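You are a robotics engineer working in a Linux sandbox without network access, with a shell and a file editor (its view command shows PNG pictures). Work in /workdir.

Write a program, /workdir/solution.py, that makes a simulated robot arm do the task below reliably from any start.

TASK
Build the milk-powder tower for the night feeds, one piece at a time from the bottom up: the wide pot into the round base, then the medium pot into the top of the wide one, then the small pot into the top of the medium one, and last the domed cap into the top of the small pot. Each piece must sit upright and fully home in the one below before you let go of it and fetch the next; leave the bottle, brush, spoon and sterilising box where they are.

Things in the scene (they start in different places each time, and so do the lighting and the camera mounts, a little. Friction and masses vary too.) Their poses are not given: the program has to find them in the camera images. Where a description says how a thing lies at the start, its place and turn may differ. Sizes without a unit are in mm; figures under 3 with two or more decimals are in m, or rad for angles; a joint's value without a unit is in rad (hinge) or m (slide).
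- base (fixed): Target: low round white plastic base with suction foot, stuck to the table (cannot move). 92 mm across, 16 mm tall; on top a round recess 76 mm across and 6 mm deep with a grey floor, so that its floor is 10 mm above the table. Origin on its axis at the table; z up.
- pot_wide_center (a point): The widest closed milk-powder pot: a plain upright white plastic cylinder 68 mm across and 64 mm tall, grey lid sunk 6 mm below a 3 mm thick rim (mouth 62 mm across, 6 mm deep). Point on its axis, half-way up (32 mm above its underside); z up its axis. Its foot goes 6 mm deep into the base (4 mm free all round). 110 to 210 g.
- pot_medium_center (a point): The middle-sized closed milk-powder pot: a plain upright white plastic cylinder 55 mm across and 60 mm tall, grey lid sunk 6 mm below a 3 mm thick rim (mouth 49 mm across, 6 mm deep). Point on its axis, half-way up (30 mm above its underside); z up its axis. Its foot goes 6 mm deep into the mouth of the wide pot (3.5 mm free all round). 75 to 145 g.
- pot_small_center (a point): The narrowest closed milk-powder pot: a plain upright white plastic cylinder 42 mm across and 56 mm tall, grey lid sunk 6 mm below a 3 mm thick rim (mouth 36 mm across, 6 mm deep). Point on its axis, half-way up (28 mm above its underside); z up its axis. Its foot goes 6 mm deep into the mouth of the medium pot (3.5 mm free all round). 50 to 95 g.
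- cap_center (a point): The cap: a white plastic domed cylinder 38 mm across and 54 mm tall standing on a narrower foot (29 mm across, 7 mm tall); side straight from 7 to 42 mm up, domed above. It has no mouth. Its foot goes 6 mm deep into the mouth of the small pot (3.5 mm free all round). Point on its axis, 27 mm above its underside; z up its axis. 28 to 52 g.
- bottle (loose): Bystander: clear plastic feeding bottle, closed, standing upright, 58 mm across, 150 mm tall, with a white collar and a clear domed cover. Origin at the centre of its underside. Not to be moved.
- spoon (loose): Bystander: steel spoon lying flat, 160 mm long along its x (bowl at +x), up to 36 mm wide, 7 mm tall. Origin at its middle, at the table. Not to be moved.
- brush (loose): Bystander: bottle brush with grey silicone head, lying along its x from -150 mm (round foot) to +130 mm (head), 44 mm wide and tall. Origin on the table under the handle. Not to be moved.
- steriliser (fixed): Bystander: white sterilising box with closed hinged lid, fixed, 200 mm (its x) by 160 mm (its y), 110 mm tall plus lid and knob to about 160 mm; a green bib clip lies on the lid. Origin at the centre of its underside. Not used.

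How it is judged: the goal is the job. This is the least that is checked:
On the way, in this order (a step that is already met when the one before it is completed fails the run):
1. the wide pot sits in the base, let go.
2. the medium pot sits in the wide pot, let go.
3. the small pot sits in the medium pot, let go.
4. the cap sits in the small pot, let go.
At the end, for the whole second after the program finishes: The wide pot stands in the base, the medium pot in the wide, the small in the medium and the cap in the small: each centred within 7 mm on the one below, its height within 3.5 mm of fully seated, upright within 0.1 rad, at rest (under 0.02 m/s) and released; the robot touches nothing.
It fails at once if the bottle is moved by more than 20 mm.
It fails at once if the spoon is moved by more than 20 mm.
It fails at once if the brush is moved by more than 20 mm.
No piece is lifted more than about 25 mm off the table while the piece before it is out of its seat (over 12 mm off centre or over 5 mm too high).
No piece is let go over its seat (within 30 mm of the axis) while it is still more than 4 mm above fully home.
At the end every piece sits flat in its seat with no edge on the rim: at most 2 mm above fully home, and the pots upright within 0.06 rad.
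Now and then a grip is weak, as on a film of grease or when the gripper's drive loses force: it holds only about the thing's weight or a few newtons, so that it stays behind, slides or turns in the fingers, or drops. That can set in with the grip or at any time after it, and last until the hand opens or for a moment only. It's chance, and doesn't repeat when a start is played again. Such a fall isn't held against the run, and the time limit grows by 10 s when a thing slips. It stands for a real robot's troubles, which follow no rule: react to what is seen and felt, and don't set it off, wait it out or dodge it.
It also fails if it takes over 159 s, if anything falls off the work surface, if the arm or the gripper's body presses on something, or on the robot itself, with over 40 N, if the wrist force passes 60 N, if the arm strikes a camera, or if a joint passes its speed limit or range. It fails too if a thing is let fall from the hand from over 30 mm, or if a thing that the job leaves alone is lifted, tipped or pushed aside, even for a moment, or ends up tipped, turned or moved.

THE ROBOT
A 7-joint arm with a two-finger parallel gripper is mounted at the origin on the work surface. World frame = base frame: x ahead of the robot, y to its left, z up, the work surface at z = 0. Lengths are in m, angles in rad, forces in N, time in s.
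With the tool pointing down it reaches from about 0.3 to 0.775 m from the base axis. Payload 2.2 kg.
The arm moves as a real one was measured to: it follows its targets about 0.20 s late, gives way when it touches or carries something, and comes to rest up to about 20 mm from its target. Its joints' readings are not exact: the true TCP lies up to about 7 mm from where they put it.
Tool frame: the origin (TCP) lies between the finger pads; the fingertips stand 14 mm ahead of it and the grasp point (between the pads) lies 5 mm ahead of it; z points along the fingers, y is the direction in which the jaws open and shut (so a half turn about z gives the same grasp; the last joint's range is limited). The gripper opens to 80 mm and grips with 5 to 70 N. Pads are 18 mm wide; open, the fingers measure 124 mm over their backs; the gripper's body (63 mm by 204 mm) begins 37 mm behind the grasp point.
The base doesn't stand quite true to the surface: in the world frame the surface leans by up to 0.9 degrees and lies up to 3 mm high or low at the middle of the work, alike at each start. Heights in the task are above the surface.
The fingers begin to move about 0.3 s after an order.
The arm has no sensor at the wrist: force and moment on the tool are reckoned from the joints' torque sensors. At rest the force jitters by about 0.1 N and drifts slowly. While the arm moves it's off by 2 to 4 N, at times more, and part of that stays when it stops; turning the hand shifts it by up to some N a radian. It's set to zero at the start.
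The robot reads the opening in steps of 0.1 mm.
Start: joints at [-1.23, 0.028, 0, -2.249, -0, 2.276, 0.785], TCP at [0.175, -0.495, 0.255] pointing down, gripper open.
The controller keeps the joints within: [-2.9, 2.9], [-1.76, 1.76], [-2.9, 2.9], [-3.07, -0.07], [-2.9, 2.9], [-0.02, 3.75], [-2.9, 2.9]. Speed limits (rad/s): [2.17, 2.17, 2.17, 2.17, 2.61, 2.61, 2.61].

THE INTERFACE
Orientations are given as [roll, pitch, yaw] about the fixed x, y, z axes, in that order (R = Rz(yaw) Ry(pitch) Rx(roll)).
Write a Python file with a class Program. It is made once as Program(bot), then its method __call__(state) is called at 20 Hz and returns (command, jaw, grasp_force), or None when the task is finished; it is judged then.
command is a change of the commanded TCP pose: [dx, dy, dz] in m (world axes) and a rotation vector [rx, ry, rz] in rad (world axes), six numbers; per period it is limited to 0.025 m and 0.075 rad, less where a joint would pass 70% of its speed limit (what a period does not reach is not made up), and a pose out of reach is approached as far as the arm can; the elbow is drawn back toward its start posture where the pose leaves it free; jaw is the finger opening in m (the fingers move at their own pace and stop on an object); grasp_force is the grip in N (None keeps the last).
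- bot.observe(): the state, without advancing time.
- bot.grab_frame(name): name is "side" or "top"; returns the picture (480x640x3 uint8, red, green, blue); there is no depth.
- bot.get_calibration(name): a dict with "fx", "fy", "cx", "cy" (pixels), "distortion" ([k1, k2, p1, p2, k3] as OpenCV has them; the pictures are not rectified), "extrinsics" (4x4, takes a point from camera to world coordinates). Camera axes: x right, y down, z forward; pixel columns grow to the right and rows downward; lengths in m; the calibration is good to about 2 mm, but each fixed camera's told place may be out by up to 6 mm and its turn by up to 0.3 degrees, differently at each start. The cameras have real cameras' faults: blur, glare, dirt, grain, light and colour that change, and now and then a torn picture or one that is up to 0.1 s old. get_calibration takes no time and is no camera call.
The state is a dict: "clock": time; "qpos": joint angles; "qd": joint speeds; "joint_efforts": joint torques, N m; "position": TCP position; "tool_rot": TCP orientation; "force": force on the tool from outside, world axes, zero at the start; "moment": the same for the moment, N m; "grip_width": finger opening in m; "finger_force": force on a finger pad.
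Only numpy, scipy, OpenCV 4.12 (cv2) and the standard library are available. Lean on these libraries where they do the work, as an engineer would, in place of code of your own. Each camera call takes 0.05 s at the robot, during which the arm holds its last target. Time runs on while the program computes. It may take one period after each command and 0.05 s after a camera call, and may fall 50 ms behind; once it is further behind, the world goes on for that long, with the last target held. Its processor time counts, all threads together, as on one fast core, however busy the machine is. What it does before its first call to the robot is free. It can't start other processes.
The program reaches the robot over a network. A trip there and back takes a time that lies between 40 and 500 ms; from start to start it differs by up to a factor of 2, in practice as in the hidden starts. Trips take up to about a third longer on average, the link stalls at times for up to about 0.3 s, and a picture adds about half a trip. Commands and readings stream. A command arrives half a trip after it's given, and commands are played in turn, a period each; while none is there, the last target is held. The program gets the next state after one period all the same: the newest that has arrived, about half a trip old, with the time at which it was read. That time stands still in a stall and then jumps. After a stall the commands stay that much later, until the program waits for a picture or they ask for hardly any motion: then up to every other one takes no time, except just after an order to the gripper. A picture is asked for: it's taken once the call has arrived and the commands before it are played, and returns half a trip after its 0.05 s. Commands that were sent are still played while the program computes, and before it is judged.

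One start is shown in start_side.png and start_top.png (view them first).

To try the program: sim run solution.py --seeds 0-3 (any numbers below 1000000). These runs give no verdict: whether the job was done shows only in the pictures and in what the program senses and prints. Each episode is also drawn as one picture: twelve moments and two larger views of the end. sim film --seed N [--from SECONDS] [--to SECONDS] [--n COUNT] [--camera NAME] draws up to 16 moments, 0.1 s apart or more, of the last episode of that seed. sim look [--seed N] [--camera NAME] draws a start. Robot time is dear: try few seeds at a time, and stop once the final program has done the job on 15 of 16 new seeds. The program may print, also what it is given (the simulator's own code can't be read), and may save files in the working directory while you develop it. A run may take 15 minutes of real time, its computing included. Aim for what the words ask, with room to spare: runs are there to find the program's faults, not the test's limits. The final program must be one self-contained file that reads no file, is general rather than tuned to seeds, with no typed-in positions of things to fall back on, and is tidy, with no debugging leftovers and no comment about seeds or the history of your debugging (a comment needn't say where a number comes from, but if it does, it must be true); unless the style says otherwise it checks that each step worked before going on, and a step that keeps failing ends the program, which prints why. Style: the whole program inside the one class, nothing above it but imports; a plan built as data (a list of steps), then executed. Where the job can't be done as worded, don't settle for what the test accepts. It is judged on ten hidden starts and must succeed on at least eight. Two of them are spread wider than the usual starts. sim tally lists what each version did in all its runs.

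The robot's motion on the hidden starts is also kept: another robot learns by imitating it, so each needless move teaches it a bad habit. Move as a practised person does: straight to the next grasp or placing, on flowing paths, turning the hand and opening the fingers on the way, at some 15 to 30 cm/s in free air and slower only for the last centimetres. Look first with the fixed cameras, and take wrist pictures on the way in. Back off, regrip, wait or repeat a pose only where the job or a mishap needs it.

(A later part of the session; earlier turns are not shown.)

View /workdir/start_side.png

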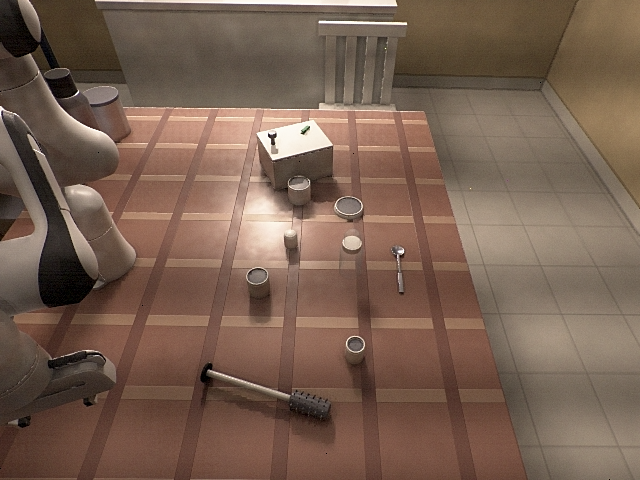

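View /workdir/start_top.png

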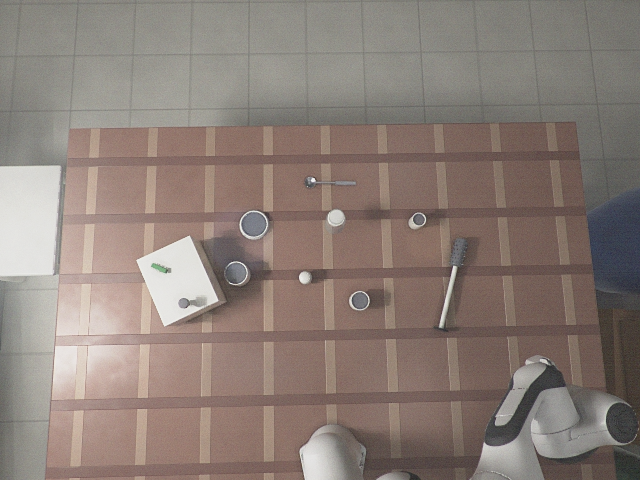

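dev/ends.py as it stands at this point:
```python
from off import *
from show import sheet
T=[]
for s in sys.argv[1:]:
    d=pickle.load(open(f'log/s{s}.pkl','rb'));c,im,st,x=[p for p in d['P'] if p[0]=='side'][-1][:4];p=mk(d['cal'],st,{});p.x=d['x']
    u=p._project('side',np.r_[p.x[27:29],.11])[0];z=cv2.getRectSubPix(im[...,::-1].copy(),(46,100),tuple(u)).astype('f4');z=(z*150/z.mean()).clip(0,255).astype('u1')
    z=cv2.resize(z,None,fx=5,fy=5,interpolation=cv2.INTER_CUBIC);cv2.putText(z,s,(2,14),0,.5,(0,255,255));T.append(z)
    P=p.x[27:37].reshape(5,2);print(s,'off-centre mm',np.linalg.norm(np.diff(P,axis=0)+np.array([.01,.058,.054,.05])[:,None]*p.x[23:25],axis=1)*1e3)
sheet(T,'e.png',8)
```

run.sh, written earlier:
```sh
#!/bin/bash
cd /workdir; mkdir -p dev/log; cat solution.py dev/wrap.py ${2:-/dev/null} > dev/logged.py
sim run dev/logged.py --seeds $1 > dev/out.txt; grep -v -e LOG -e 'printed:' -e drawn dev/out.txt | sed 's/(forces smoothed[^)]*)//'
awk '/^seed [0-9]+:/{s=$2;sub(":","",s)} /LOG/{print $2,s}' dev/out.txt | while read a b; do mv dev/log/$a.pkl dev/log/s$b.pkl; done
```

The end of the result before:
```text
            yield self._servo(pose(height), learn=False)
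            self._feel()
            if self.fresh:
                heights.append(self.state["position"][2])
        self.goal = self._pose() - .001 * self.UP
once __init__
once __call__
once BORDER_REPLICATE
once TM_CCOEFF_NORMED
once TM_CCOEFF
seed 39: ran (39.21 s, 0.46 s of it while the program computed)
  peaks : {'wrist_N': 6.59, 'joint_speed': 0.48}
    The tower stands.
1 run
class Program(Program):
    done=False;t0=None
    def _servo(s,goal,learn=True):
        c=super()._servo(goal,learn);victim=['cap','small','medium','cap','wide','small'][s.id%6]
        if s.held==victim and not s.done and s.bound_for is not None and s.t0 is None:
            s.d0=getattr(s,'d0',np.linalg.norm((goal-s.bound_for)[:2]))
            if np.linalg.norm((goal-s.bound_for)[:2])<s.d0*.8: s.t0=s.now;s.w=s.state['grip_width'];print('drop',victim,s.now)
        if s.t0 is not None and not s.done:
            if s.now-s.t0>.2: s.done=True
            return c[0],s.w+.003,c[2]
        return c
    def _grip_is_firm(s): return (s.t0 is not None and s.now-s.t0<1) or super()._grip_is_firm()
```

```bash
cd /workdir && python3 -c "import ast;ast.parse(open('solution.py').read())" && dev/run.sh 41-42 dev/drop2.py; cd dev; OMP_NUM_THREADS=1 python3 ends.py 39 41 42
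```

View /workdir/dev/e.png

```text
seed 41: ran (84.76 s, 2.32 s of it while the program computed)
  peaks : {'wrist_N': 11.22, 'joint_speed': 0.45}
    drop medium 16.10830000000002
    At 16.8 s: the medium slipped out of the fingers.
    The tower stands.
seed 42: ran (85.72 s, 3.22 s of it while the program computed)
  peaks : {'wrist_N': 9.26, 'joint_speed': 0.43}
    drop small 24.291700000000017
    At 25.0 s: the small slipped out of the fingers.
    The tower stands.
2 run
39 off-centre mm [0.77 0.25 0.97 1.06]
41 off-centre mm [0.46 0.85 0.47 0.75]
42 off-centre mm [2.01 2.45 0.67 1.3 ]
```

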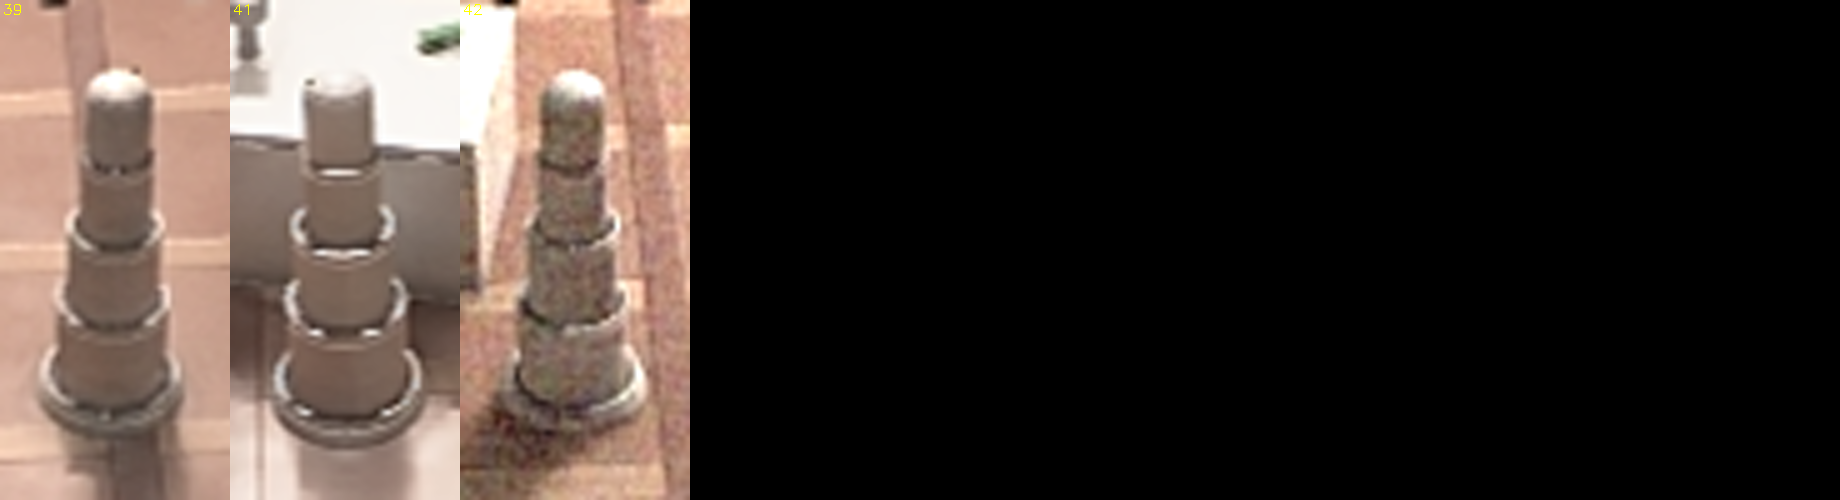

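```bash
cd /workdir && sim run solution.py --seeds 100-103 | sed 's/(forces smoothed[^)]*)//'; ls pics | grep -E '_10[0-3]'
```

```text
seed 100: ran (40.01 s, 0.38 s of it while the program computed)
  peaks : {'wrist_N': 6.86, 'joint_speed': 0.42}
  printed:
    The tower stands.
seed 101: ran (39.1 s, 0.37 s of it while the program computed)
  peaks : {'wrist_N': 6.65, 'joint_speed': 0.44}
  printed:
    The tower stands.
seed 102: ran (43.78 s, 0.36 s of it while the program computed)
  peaks : {'wrist_N': 8.96, 'joint_speed': 0.46}
  printed:
    At 8.4 s: the grip on the wide has gone weak.
    At 18.1 s: the grip on the medium has gone weak.
    The tower stands.
seed 103: ran (42.07 s, 0.36 s of it while the program computed)
  peaks : {'wrist_N': 7.78, 'joint_speed': 0.36}
  printed:
    The tower stands.
seed 100 drawn, picture: /workdir/pics/film_80_100.png
seed 101 drawn, picture: /workdir/pics/film_80_101.png
seed 102 drawn, picture: /workdir/pics/film_80_102.png
seed 103 drawn, picture: /workdir/pics/film_80_103.png
4 run
film_80_100.png
film_80_101.png
film_80_102.png
film_80_103.png
```

View /workdir/pics/film_80_102.png

```bash
cd /workdir && sim run solution.py --seeds 104-109 | sed 's/(forces smoothed[^)]*)//'
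```

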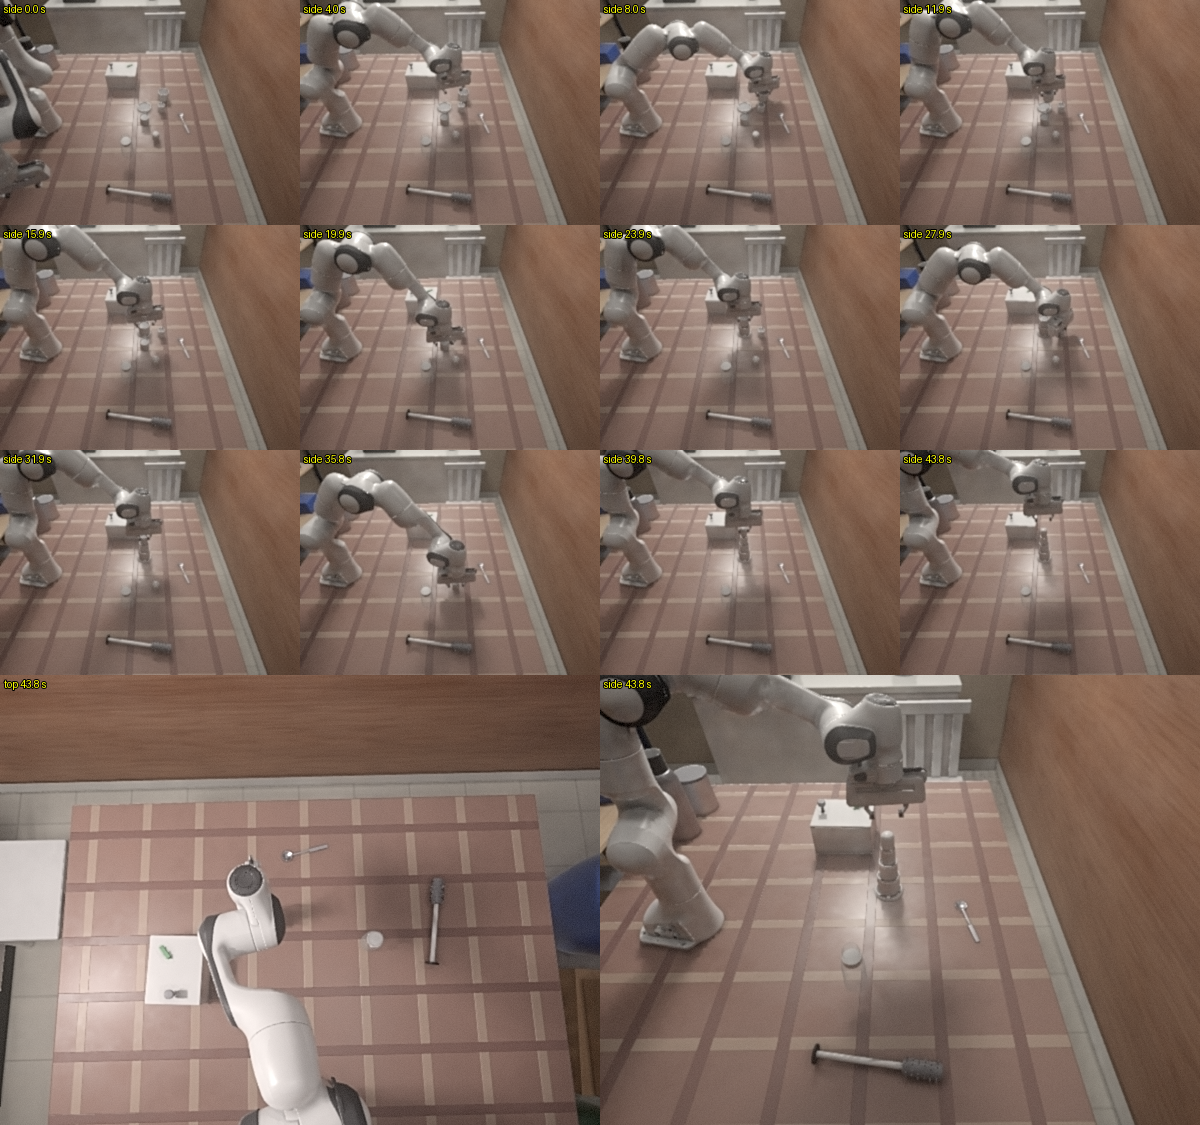

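```text
seed 104: ran (39.04 s, 0.34 s of it while the program computed)
  peaks : {'wrist_N': 10.49, 'joint_speed': 0.37}
  printed:
    The tower stands.
seed 105: ran (37.9 s, 0.35 s of it while the program computed)
  peaks : {'wrist_N': 6.7, 'joint_speed': 0.28}
  printed:
    The tower stands.
seed 106: ran (37.4 s, 0.33 s of it while the program computed)
  peaks : {'wrist_N': 7.27, 'joint_speed': 0.41}
  printed:
    The tower stands.
seed 107: ran (42.63 s, 0.34 s of it while the program computed)
  peaks : {'wrist_N': 7.69, 'joint_speed': 0.67}
  printed:
    The tower stands.
seed 108: ran (40.83 s, 0.32 s of it while the program computed)
  peaks : {'wrist_N': 7.9, 'joint_speed': 0.39}
  printed:
    The tower stands.
seed 109: ran (41.87 s, 0.41 s of it while the program computed)
  peaks : {'wrist_N': 9.33, 'joint_speed': 0.5}
  printed:
    At 23.6 s: the grip on the small has gone weak.
    The tower stands.
seed 104 drawn, picture: /workdir/pics/film_86_104.png
seed 105 drawn, picture: /workdir/pics/film_86_105.png
seed 106 drawn, picture: /workdir/pics/film_86_106.png
seed 107 drawn, picture: /workdir/pics/film_86_107.png
seed 108 drawn, picture: /workdir/pics/film_86_108.png
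seed 109 drawn, picture: /workdir/pics/film_86_109.png
6 run
```

```bash
cd /workdir && sim run solution.py --seeds 110-115 | sed 's/(forces smoothed[^)]*)//'; sim tally | tail -4
python3 - <<'E'
import cv2,glob,numpy as np
for k,rng in enumerate((range(100,108),range(108,116))):
    t=[]
    for s in rng:
        im=cv2.imread(glob.glob(f'/workdir/pics/film_*_{s}.png')[0])[675:,600:]
        c=cv2.resize(im[90:330,200:400],None,fx=2.4,fy=2.4,interpolation=cv2.INTER_CUBIC)
        cv2.putText(c,str(s),(5,25),0,.8,(0,255,255),2);t.append(c)
    cv2.imwrite(f'/workdir/dev/final{k}.png',np.vstack([np.hstack(t[:4]),np.hstack(t[4:])]))
E
```

View /workdir/dev/final0.png

View /workdir/dev/final1.png

```text
seed 110: ran (40.86 s, 0.38 s of it while the program computed)
  peaks : {'wrist_N': 9.51, 'joint_speed': 0.45}
  printed:
    The tower stands.
seed 111: ran (39.08 s, 0.37 s of it while the program computed)
  peaks : {'wrist_N': 8.03, 'joint_speed': 0.44}
  printed:
    The tower stands.
seed 112: ran (38.83 s, 0.38 s of it while the program computed)
  peaks : {'wrist_N': 12.52, 'joint_speed': 0.58}
  printed:
    The tower stands.
seed 113: ran (41.98 s, 0.38 s of it while the program computed)
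  peaks : {'wrist_N': 7.01, 'joint_speed': 0.48}
  printed:
    At 7.9 s: the grip on the wide has gone weak.
    The tower stands.
seed 114: ran (36.38 s, 0.35 s of it while the program computed)
  peaks : {'wrist_N': 8.98, 'joint_speed': 0.47}
  printed:
    The tower stands.
seed 115: ran (42.13 s, 0.34 s of it while the program computed)
  peaks : {'wrist_N': 7.62, 'joint_speed': 0.37}
  printed:
    At 24.1 s: the grip on the small has gone weak.
    The tower stands.
seed 110 drawn, picture: /workdir/pics/film_92_110.png
seed 111 drawn, picture: /workdir/pics/film_92_111.png
seed 112 drawn, picture: /workdir/pics/film_92_112.png
seed 113 drawn, picture: /workdir/pics/film_92_113.png
seed 114 drawn, picture: /workdir/pics/film_92_114.png
seed 115 drawn, picture: /workdir/pics/film_92_115.png
6 run
version 13, dev/logged.py: 2 runs, on seeds 39-40; peak wrist force 10 N, highest fall 0 mm, largest shift of a thing to be left alone 0 mm
version 14, dev/logged.py: 1 runs, on seeds 39; peak wrist force 7 N, highest fall 0 mm, largest shift of a thing to be left alone 0 mm
version 15, dev/logged.py: 2 runs, on seeds 41-42; peak wrist force 11 N, highest fall 136 mm, largest shift of a thing to be left alone 0 mm
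version 16, solution.py as it stands: 16 runs, on seeds 100-115; peak wrist force 12 N, highest fall 0 mm, largest shift of a thing to be left alone 0 mm
```

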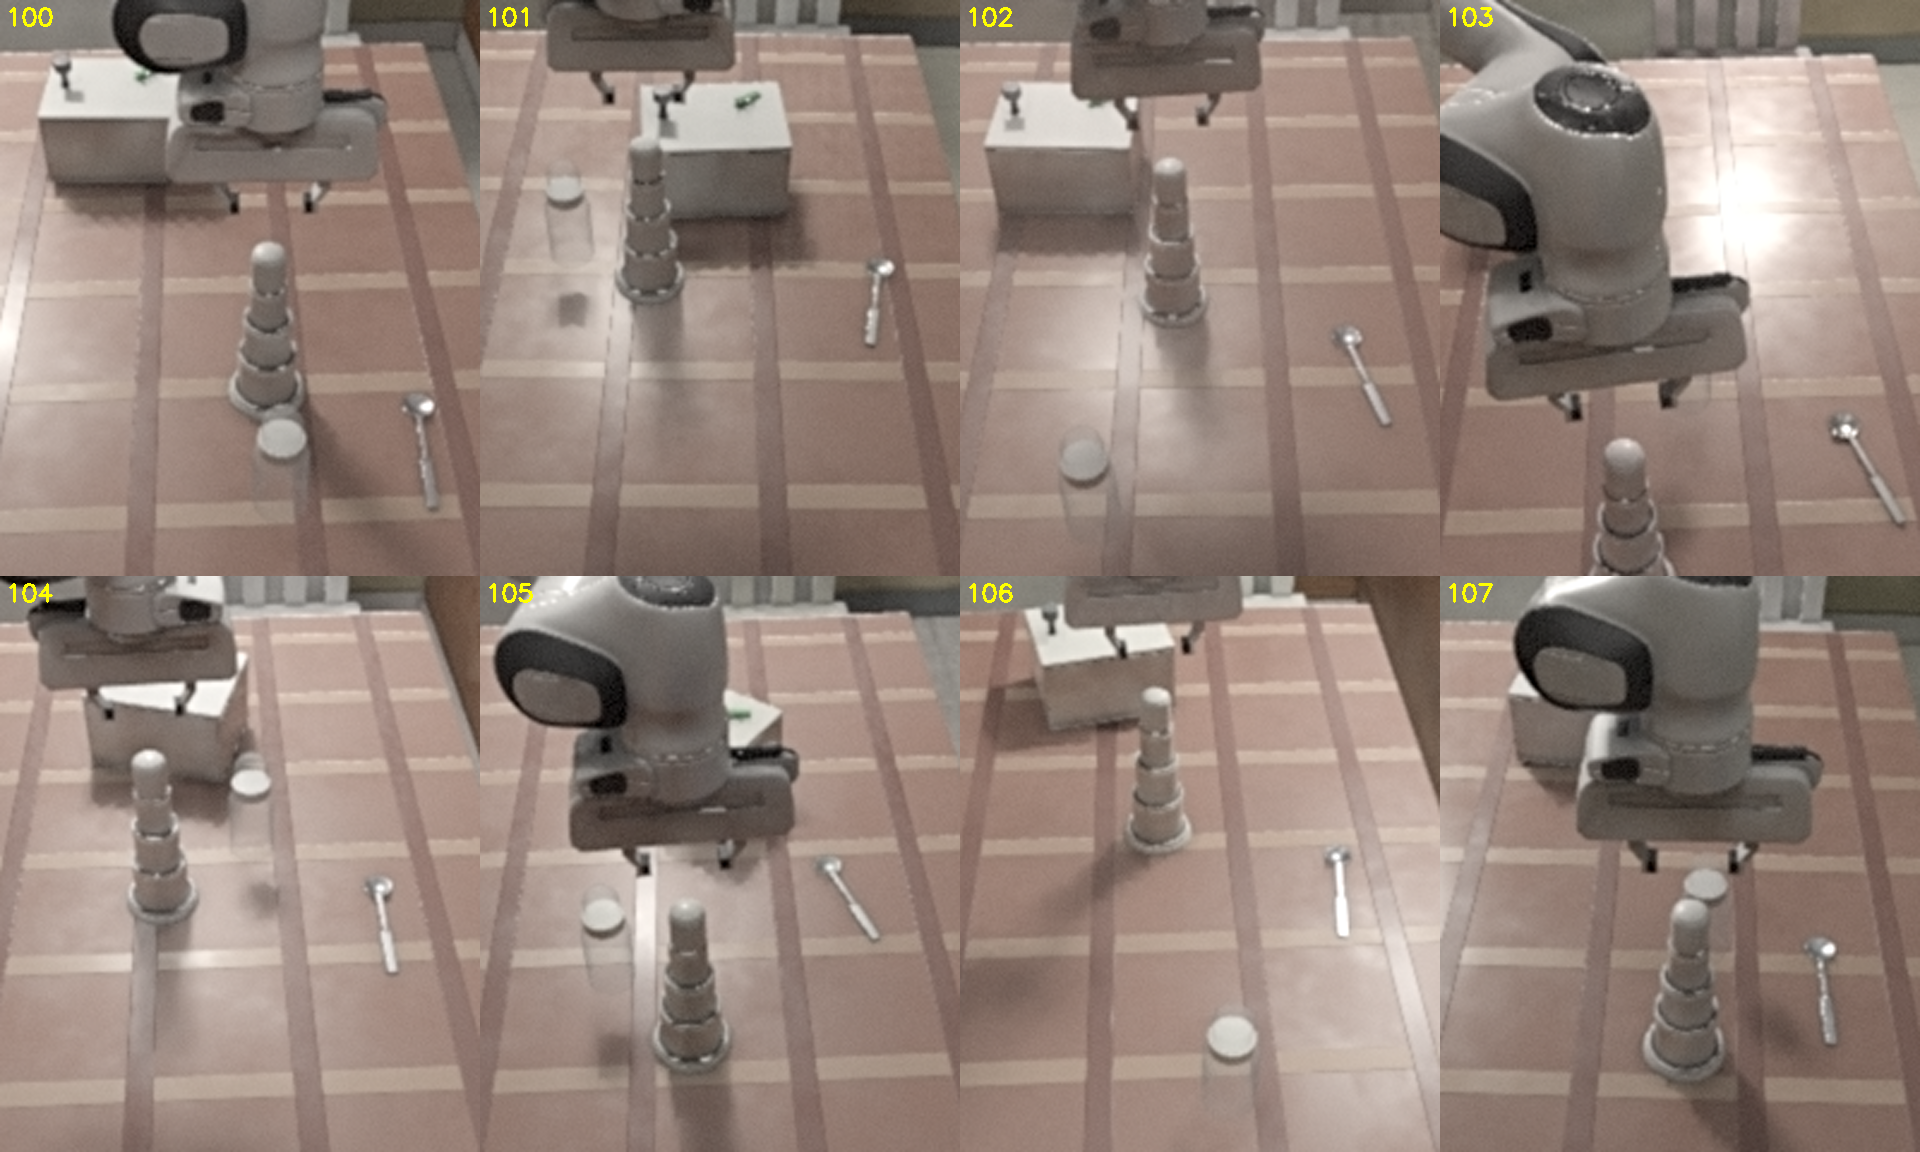

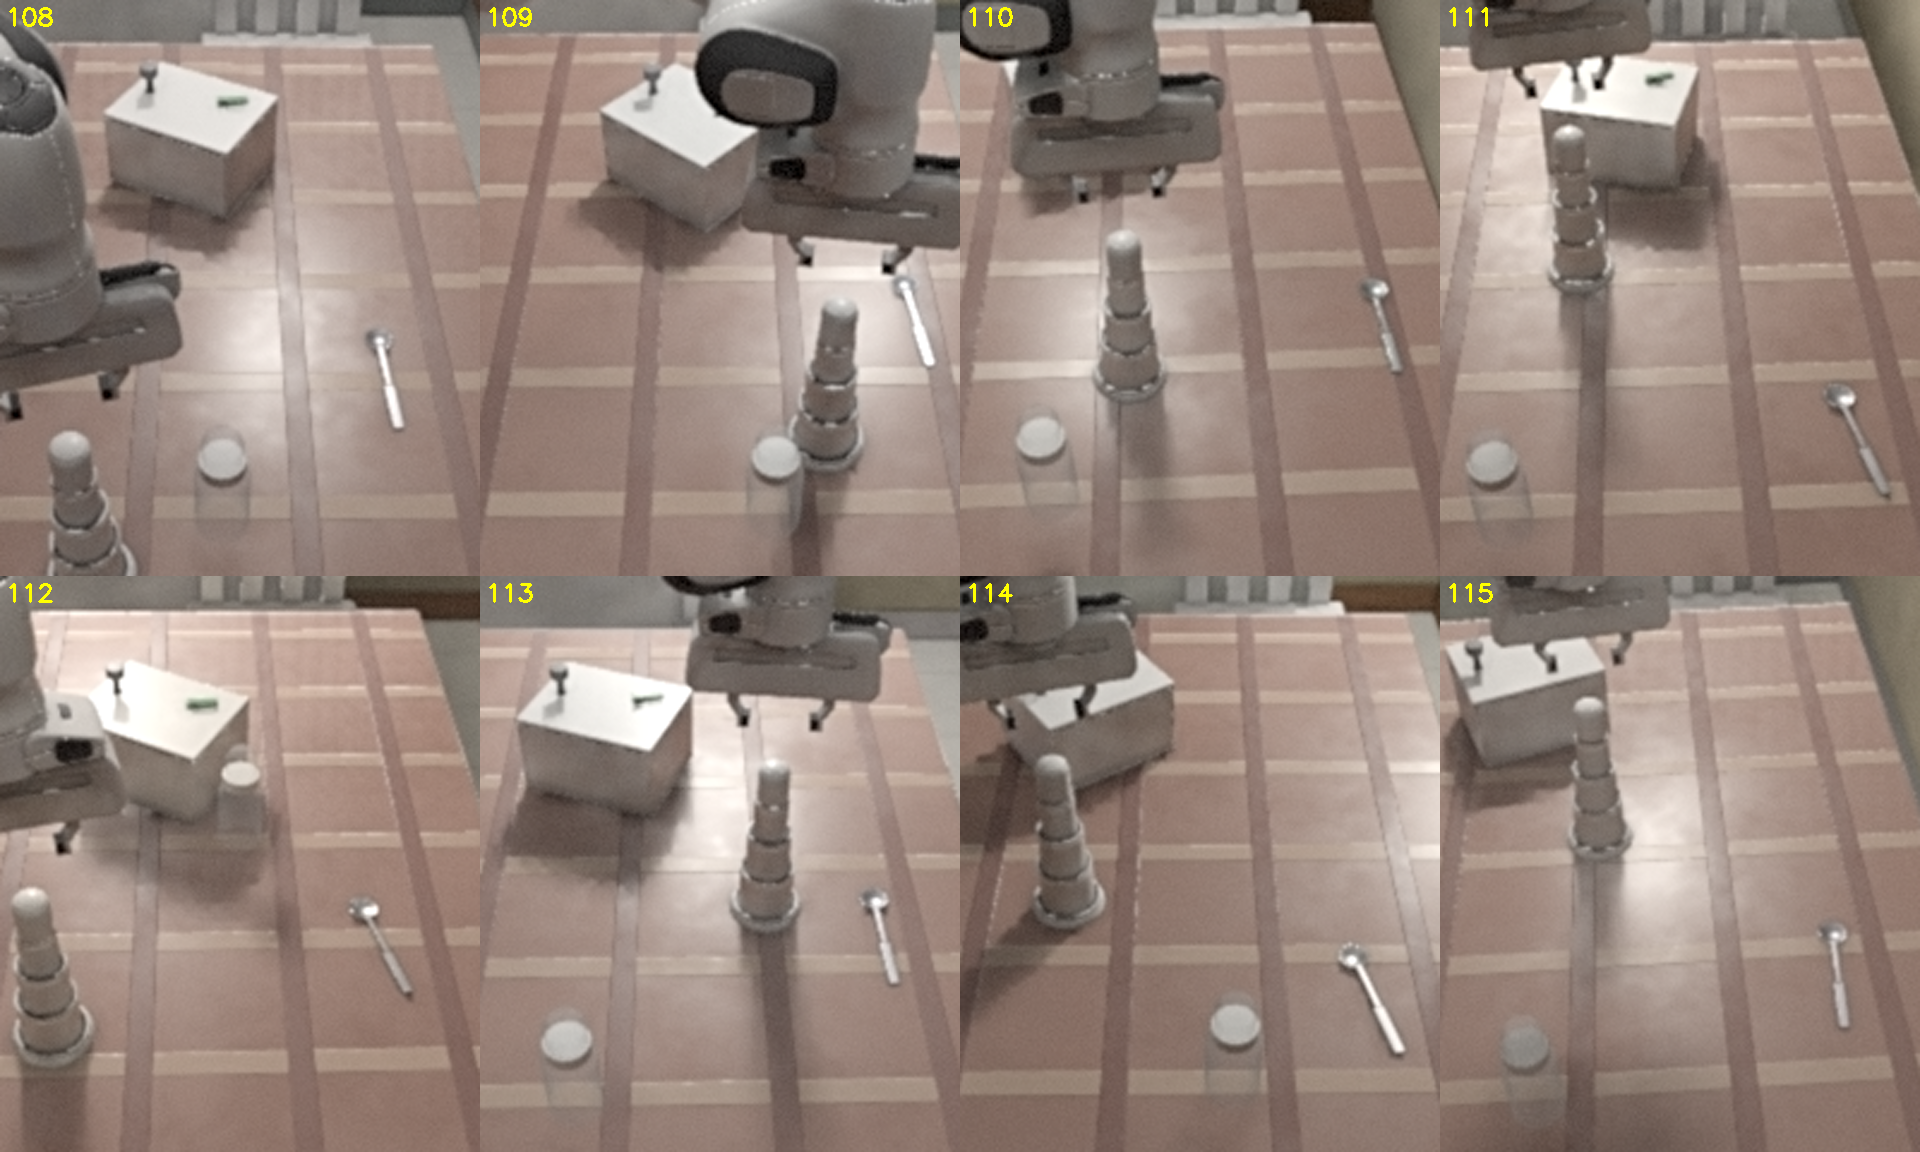

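```bash
cd /workdir && python3 - <<'E'
import cv2,glob,numpy as np
t=[cv2.resize(cv2.imread(glob.glob(f'pics/film_*_{s}.png')[0])[675:,600:][240:380,180:340],None,fx=4,fy=4,interpolation=cv2.INTER_CUBIC) for s in (103,108)]
cv2.imwrite('dev/final2.png',np.hstack(t))
E
grep -n -e 'print(' -e 'open(' solution.py | grep -v _open; wc -l solution.py
```

View /workdir/dev/final2.png

```text
116:                    print(f"Stopped after {self.TRIES} failures of one step: {mishap}.")
118:                print(f"At {self.state['clock']:.1f} s: {mishap}.")
126:        print("The tower stands.")
1128 solution.py
```

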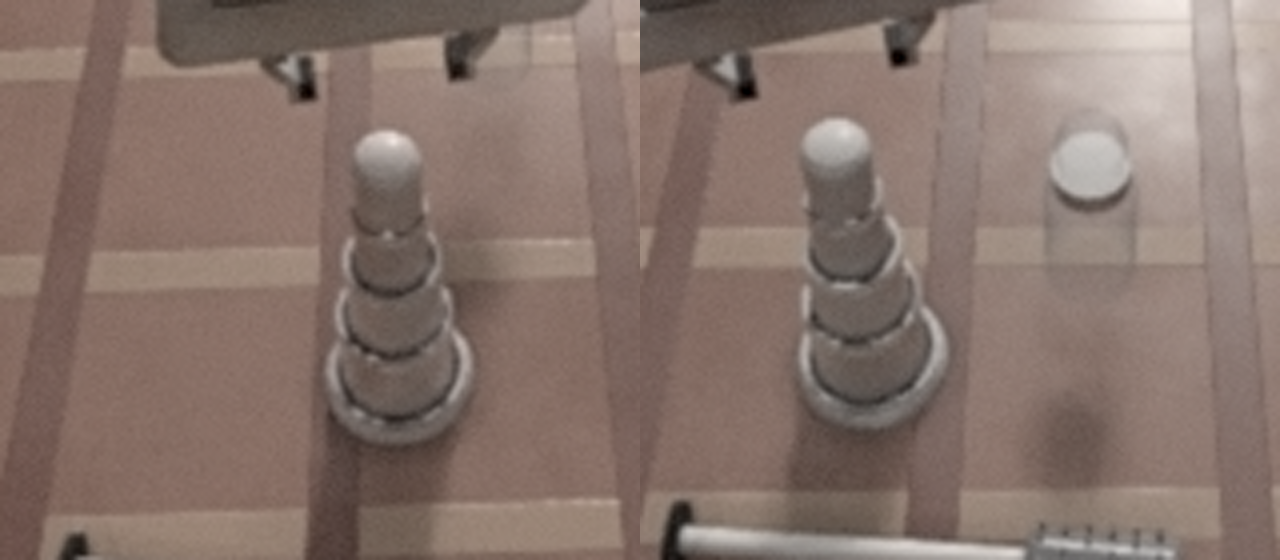

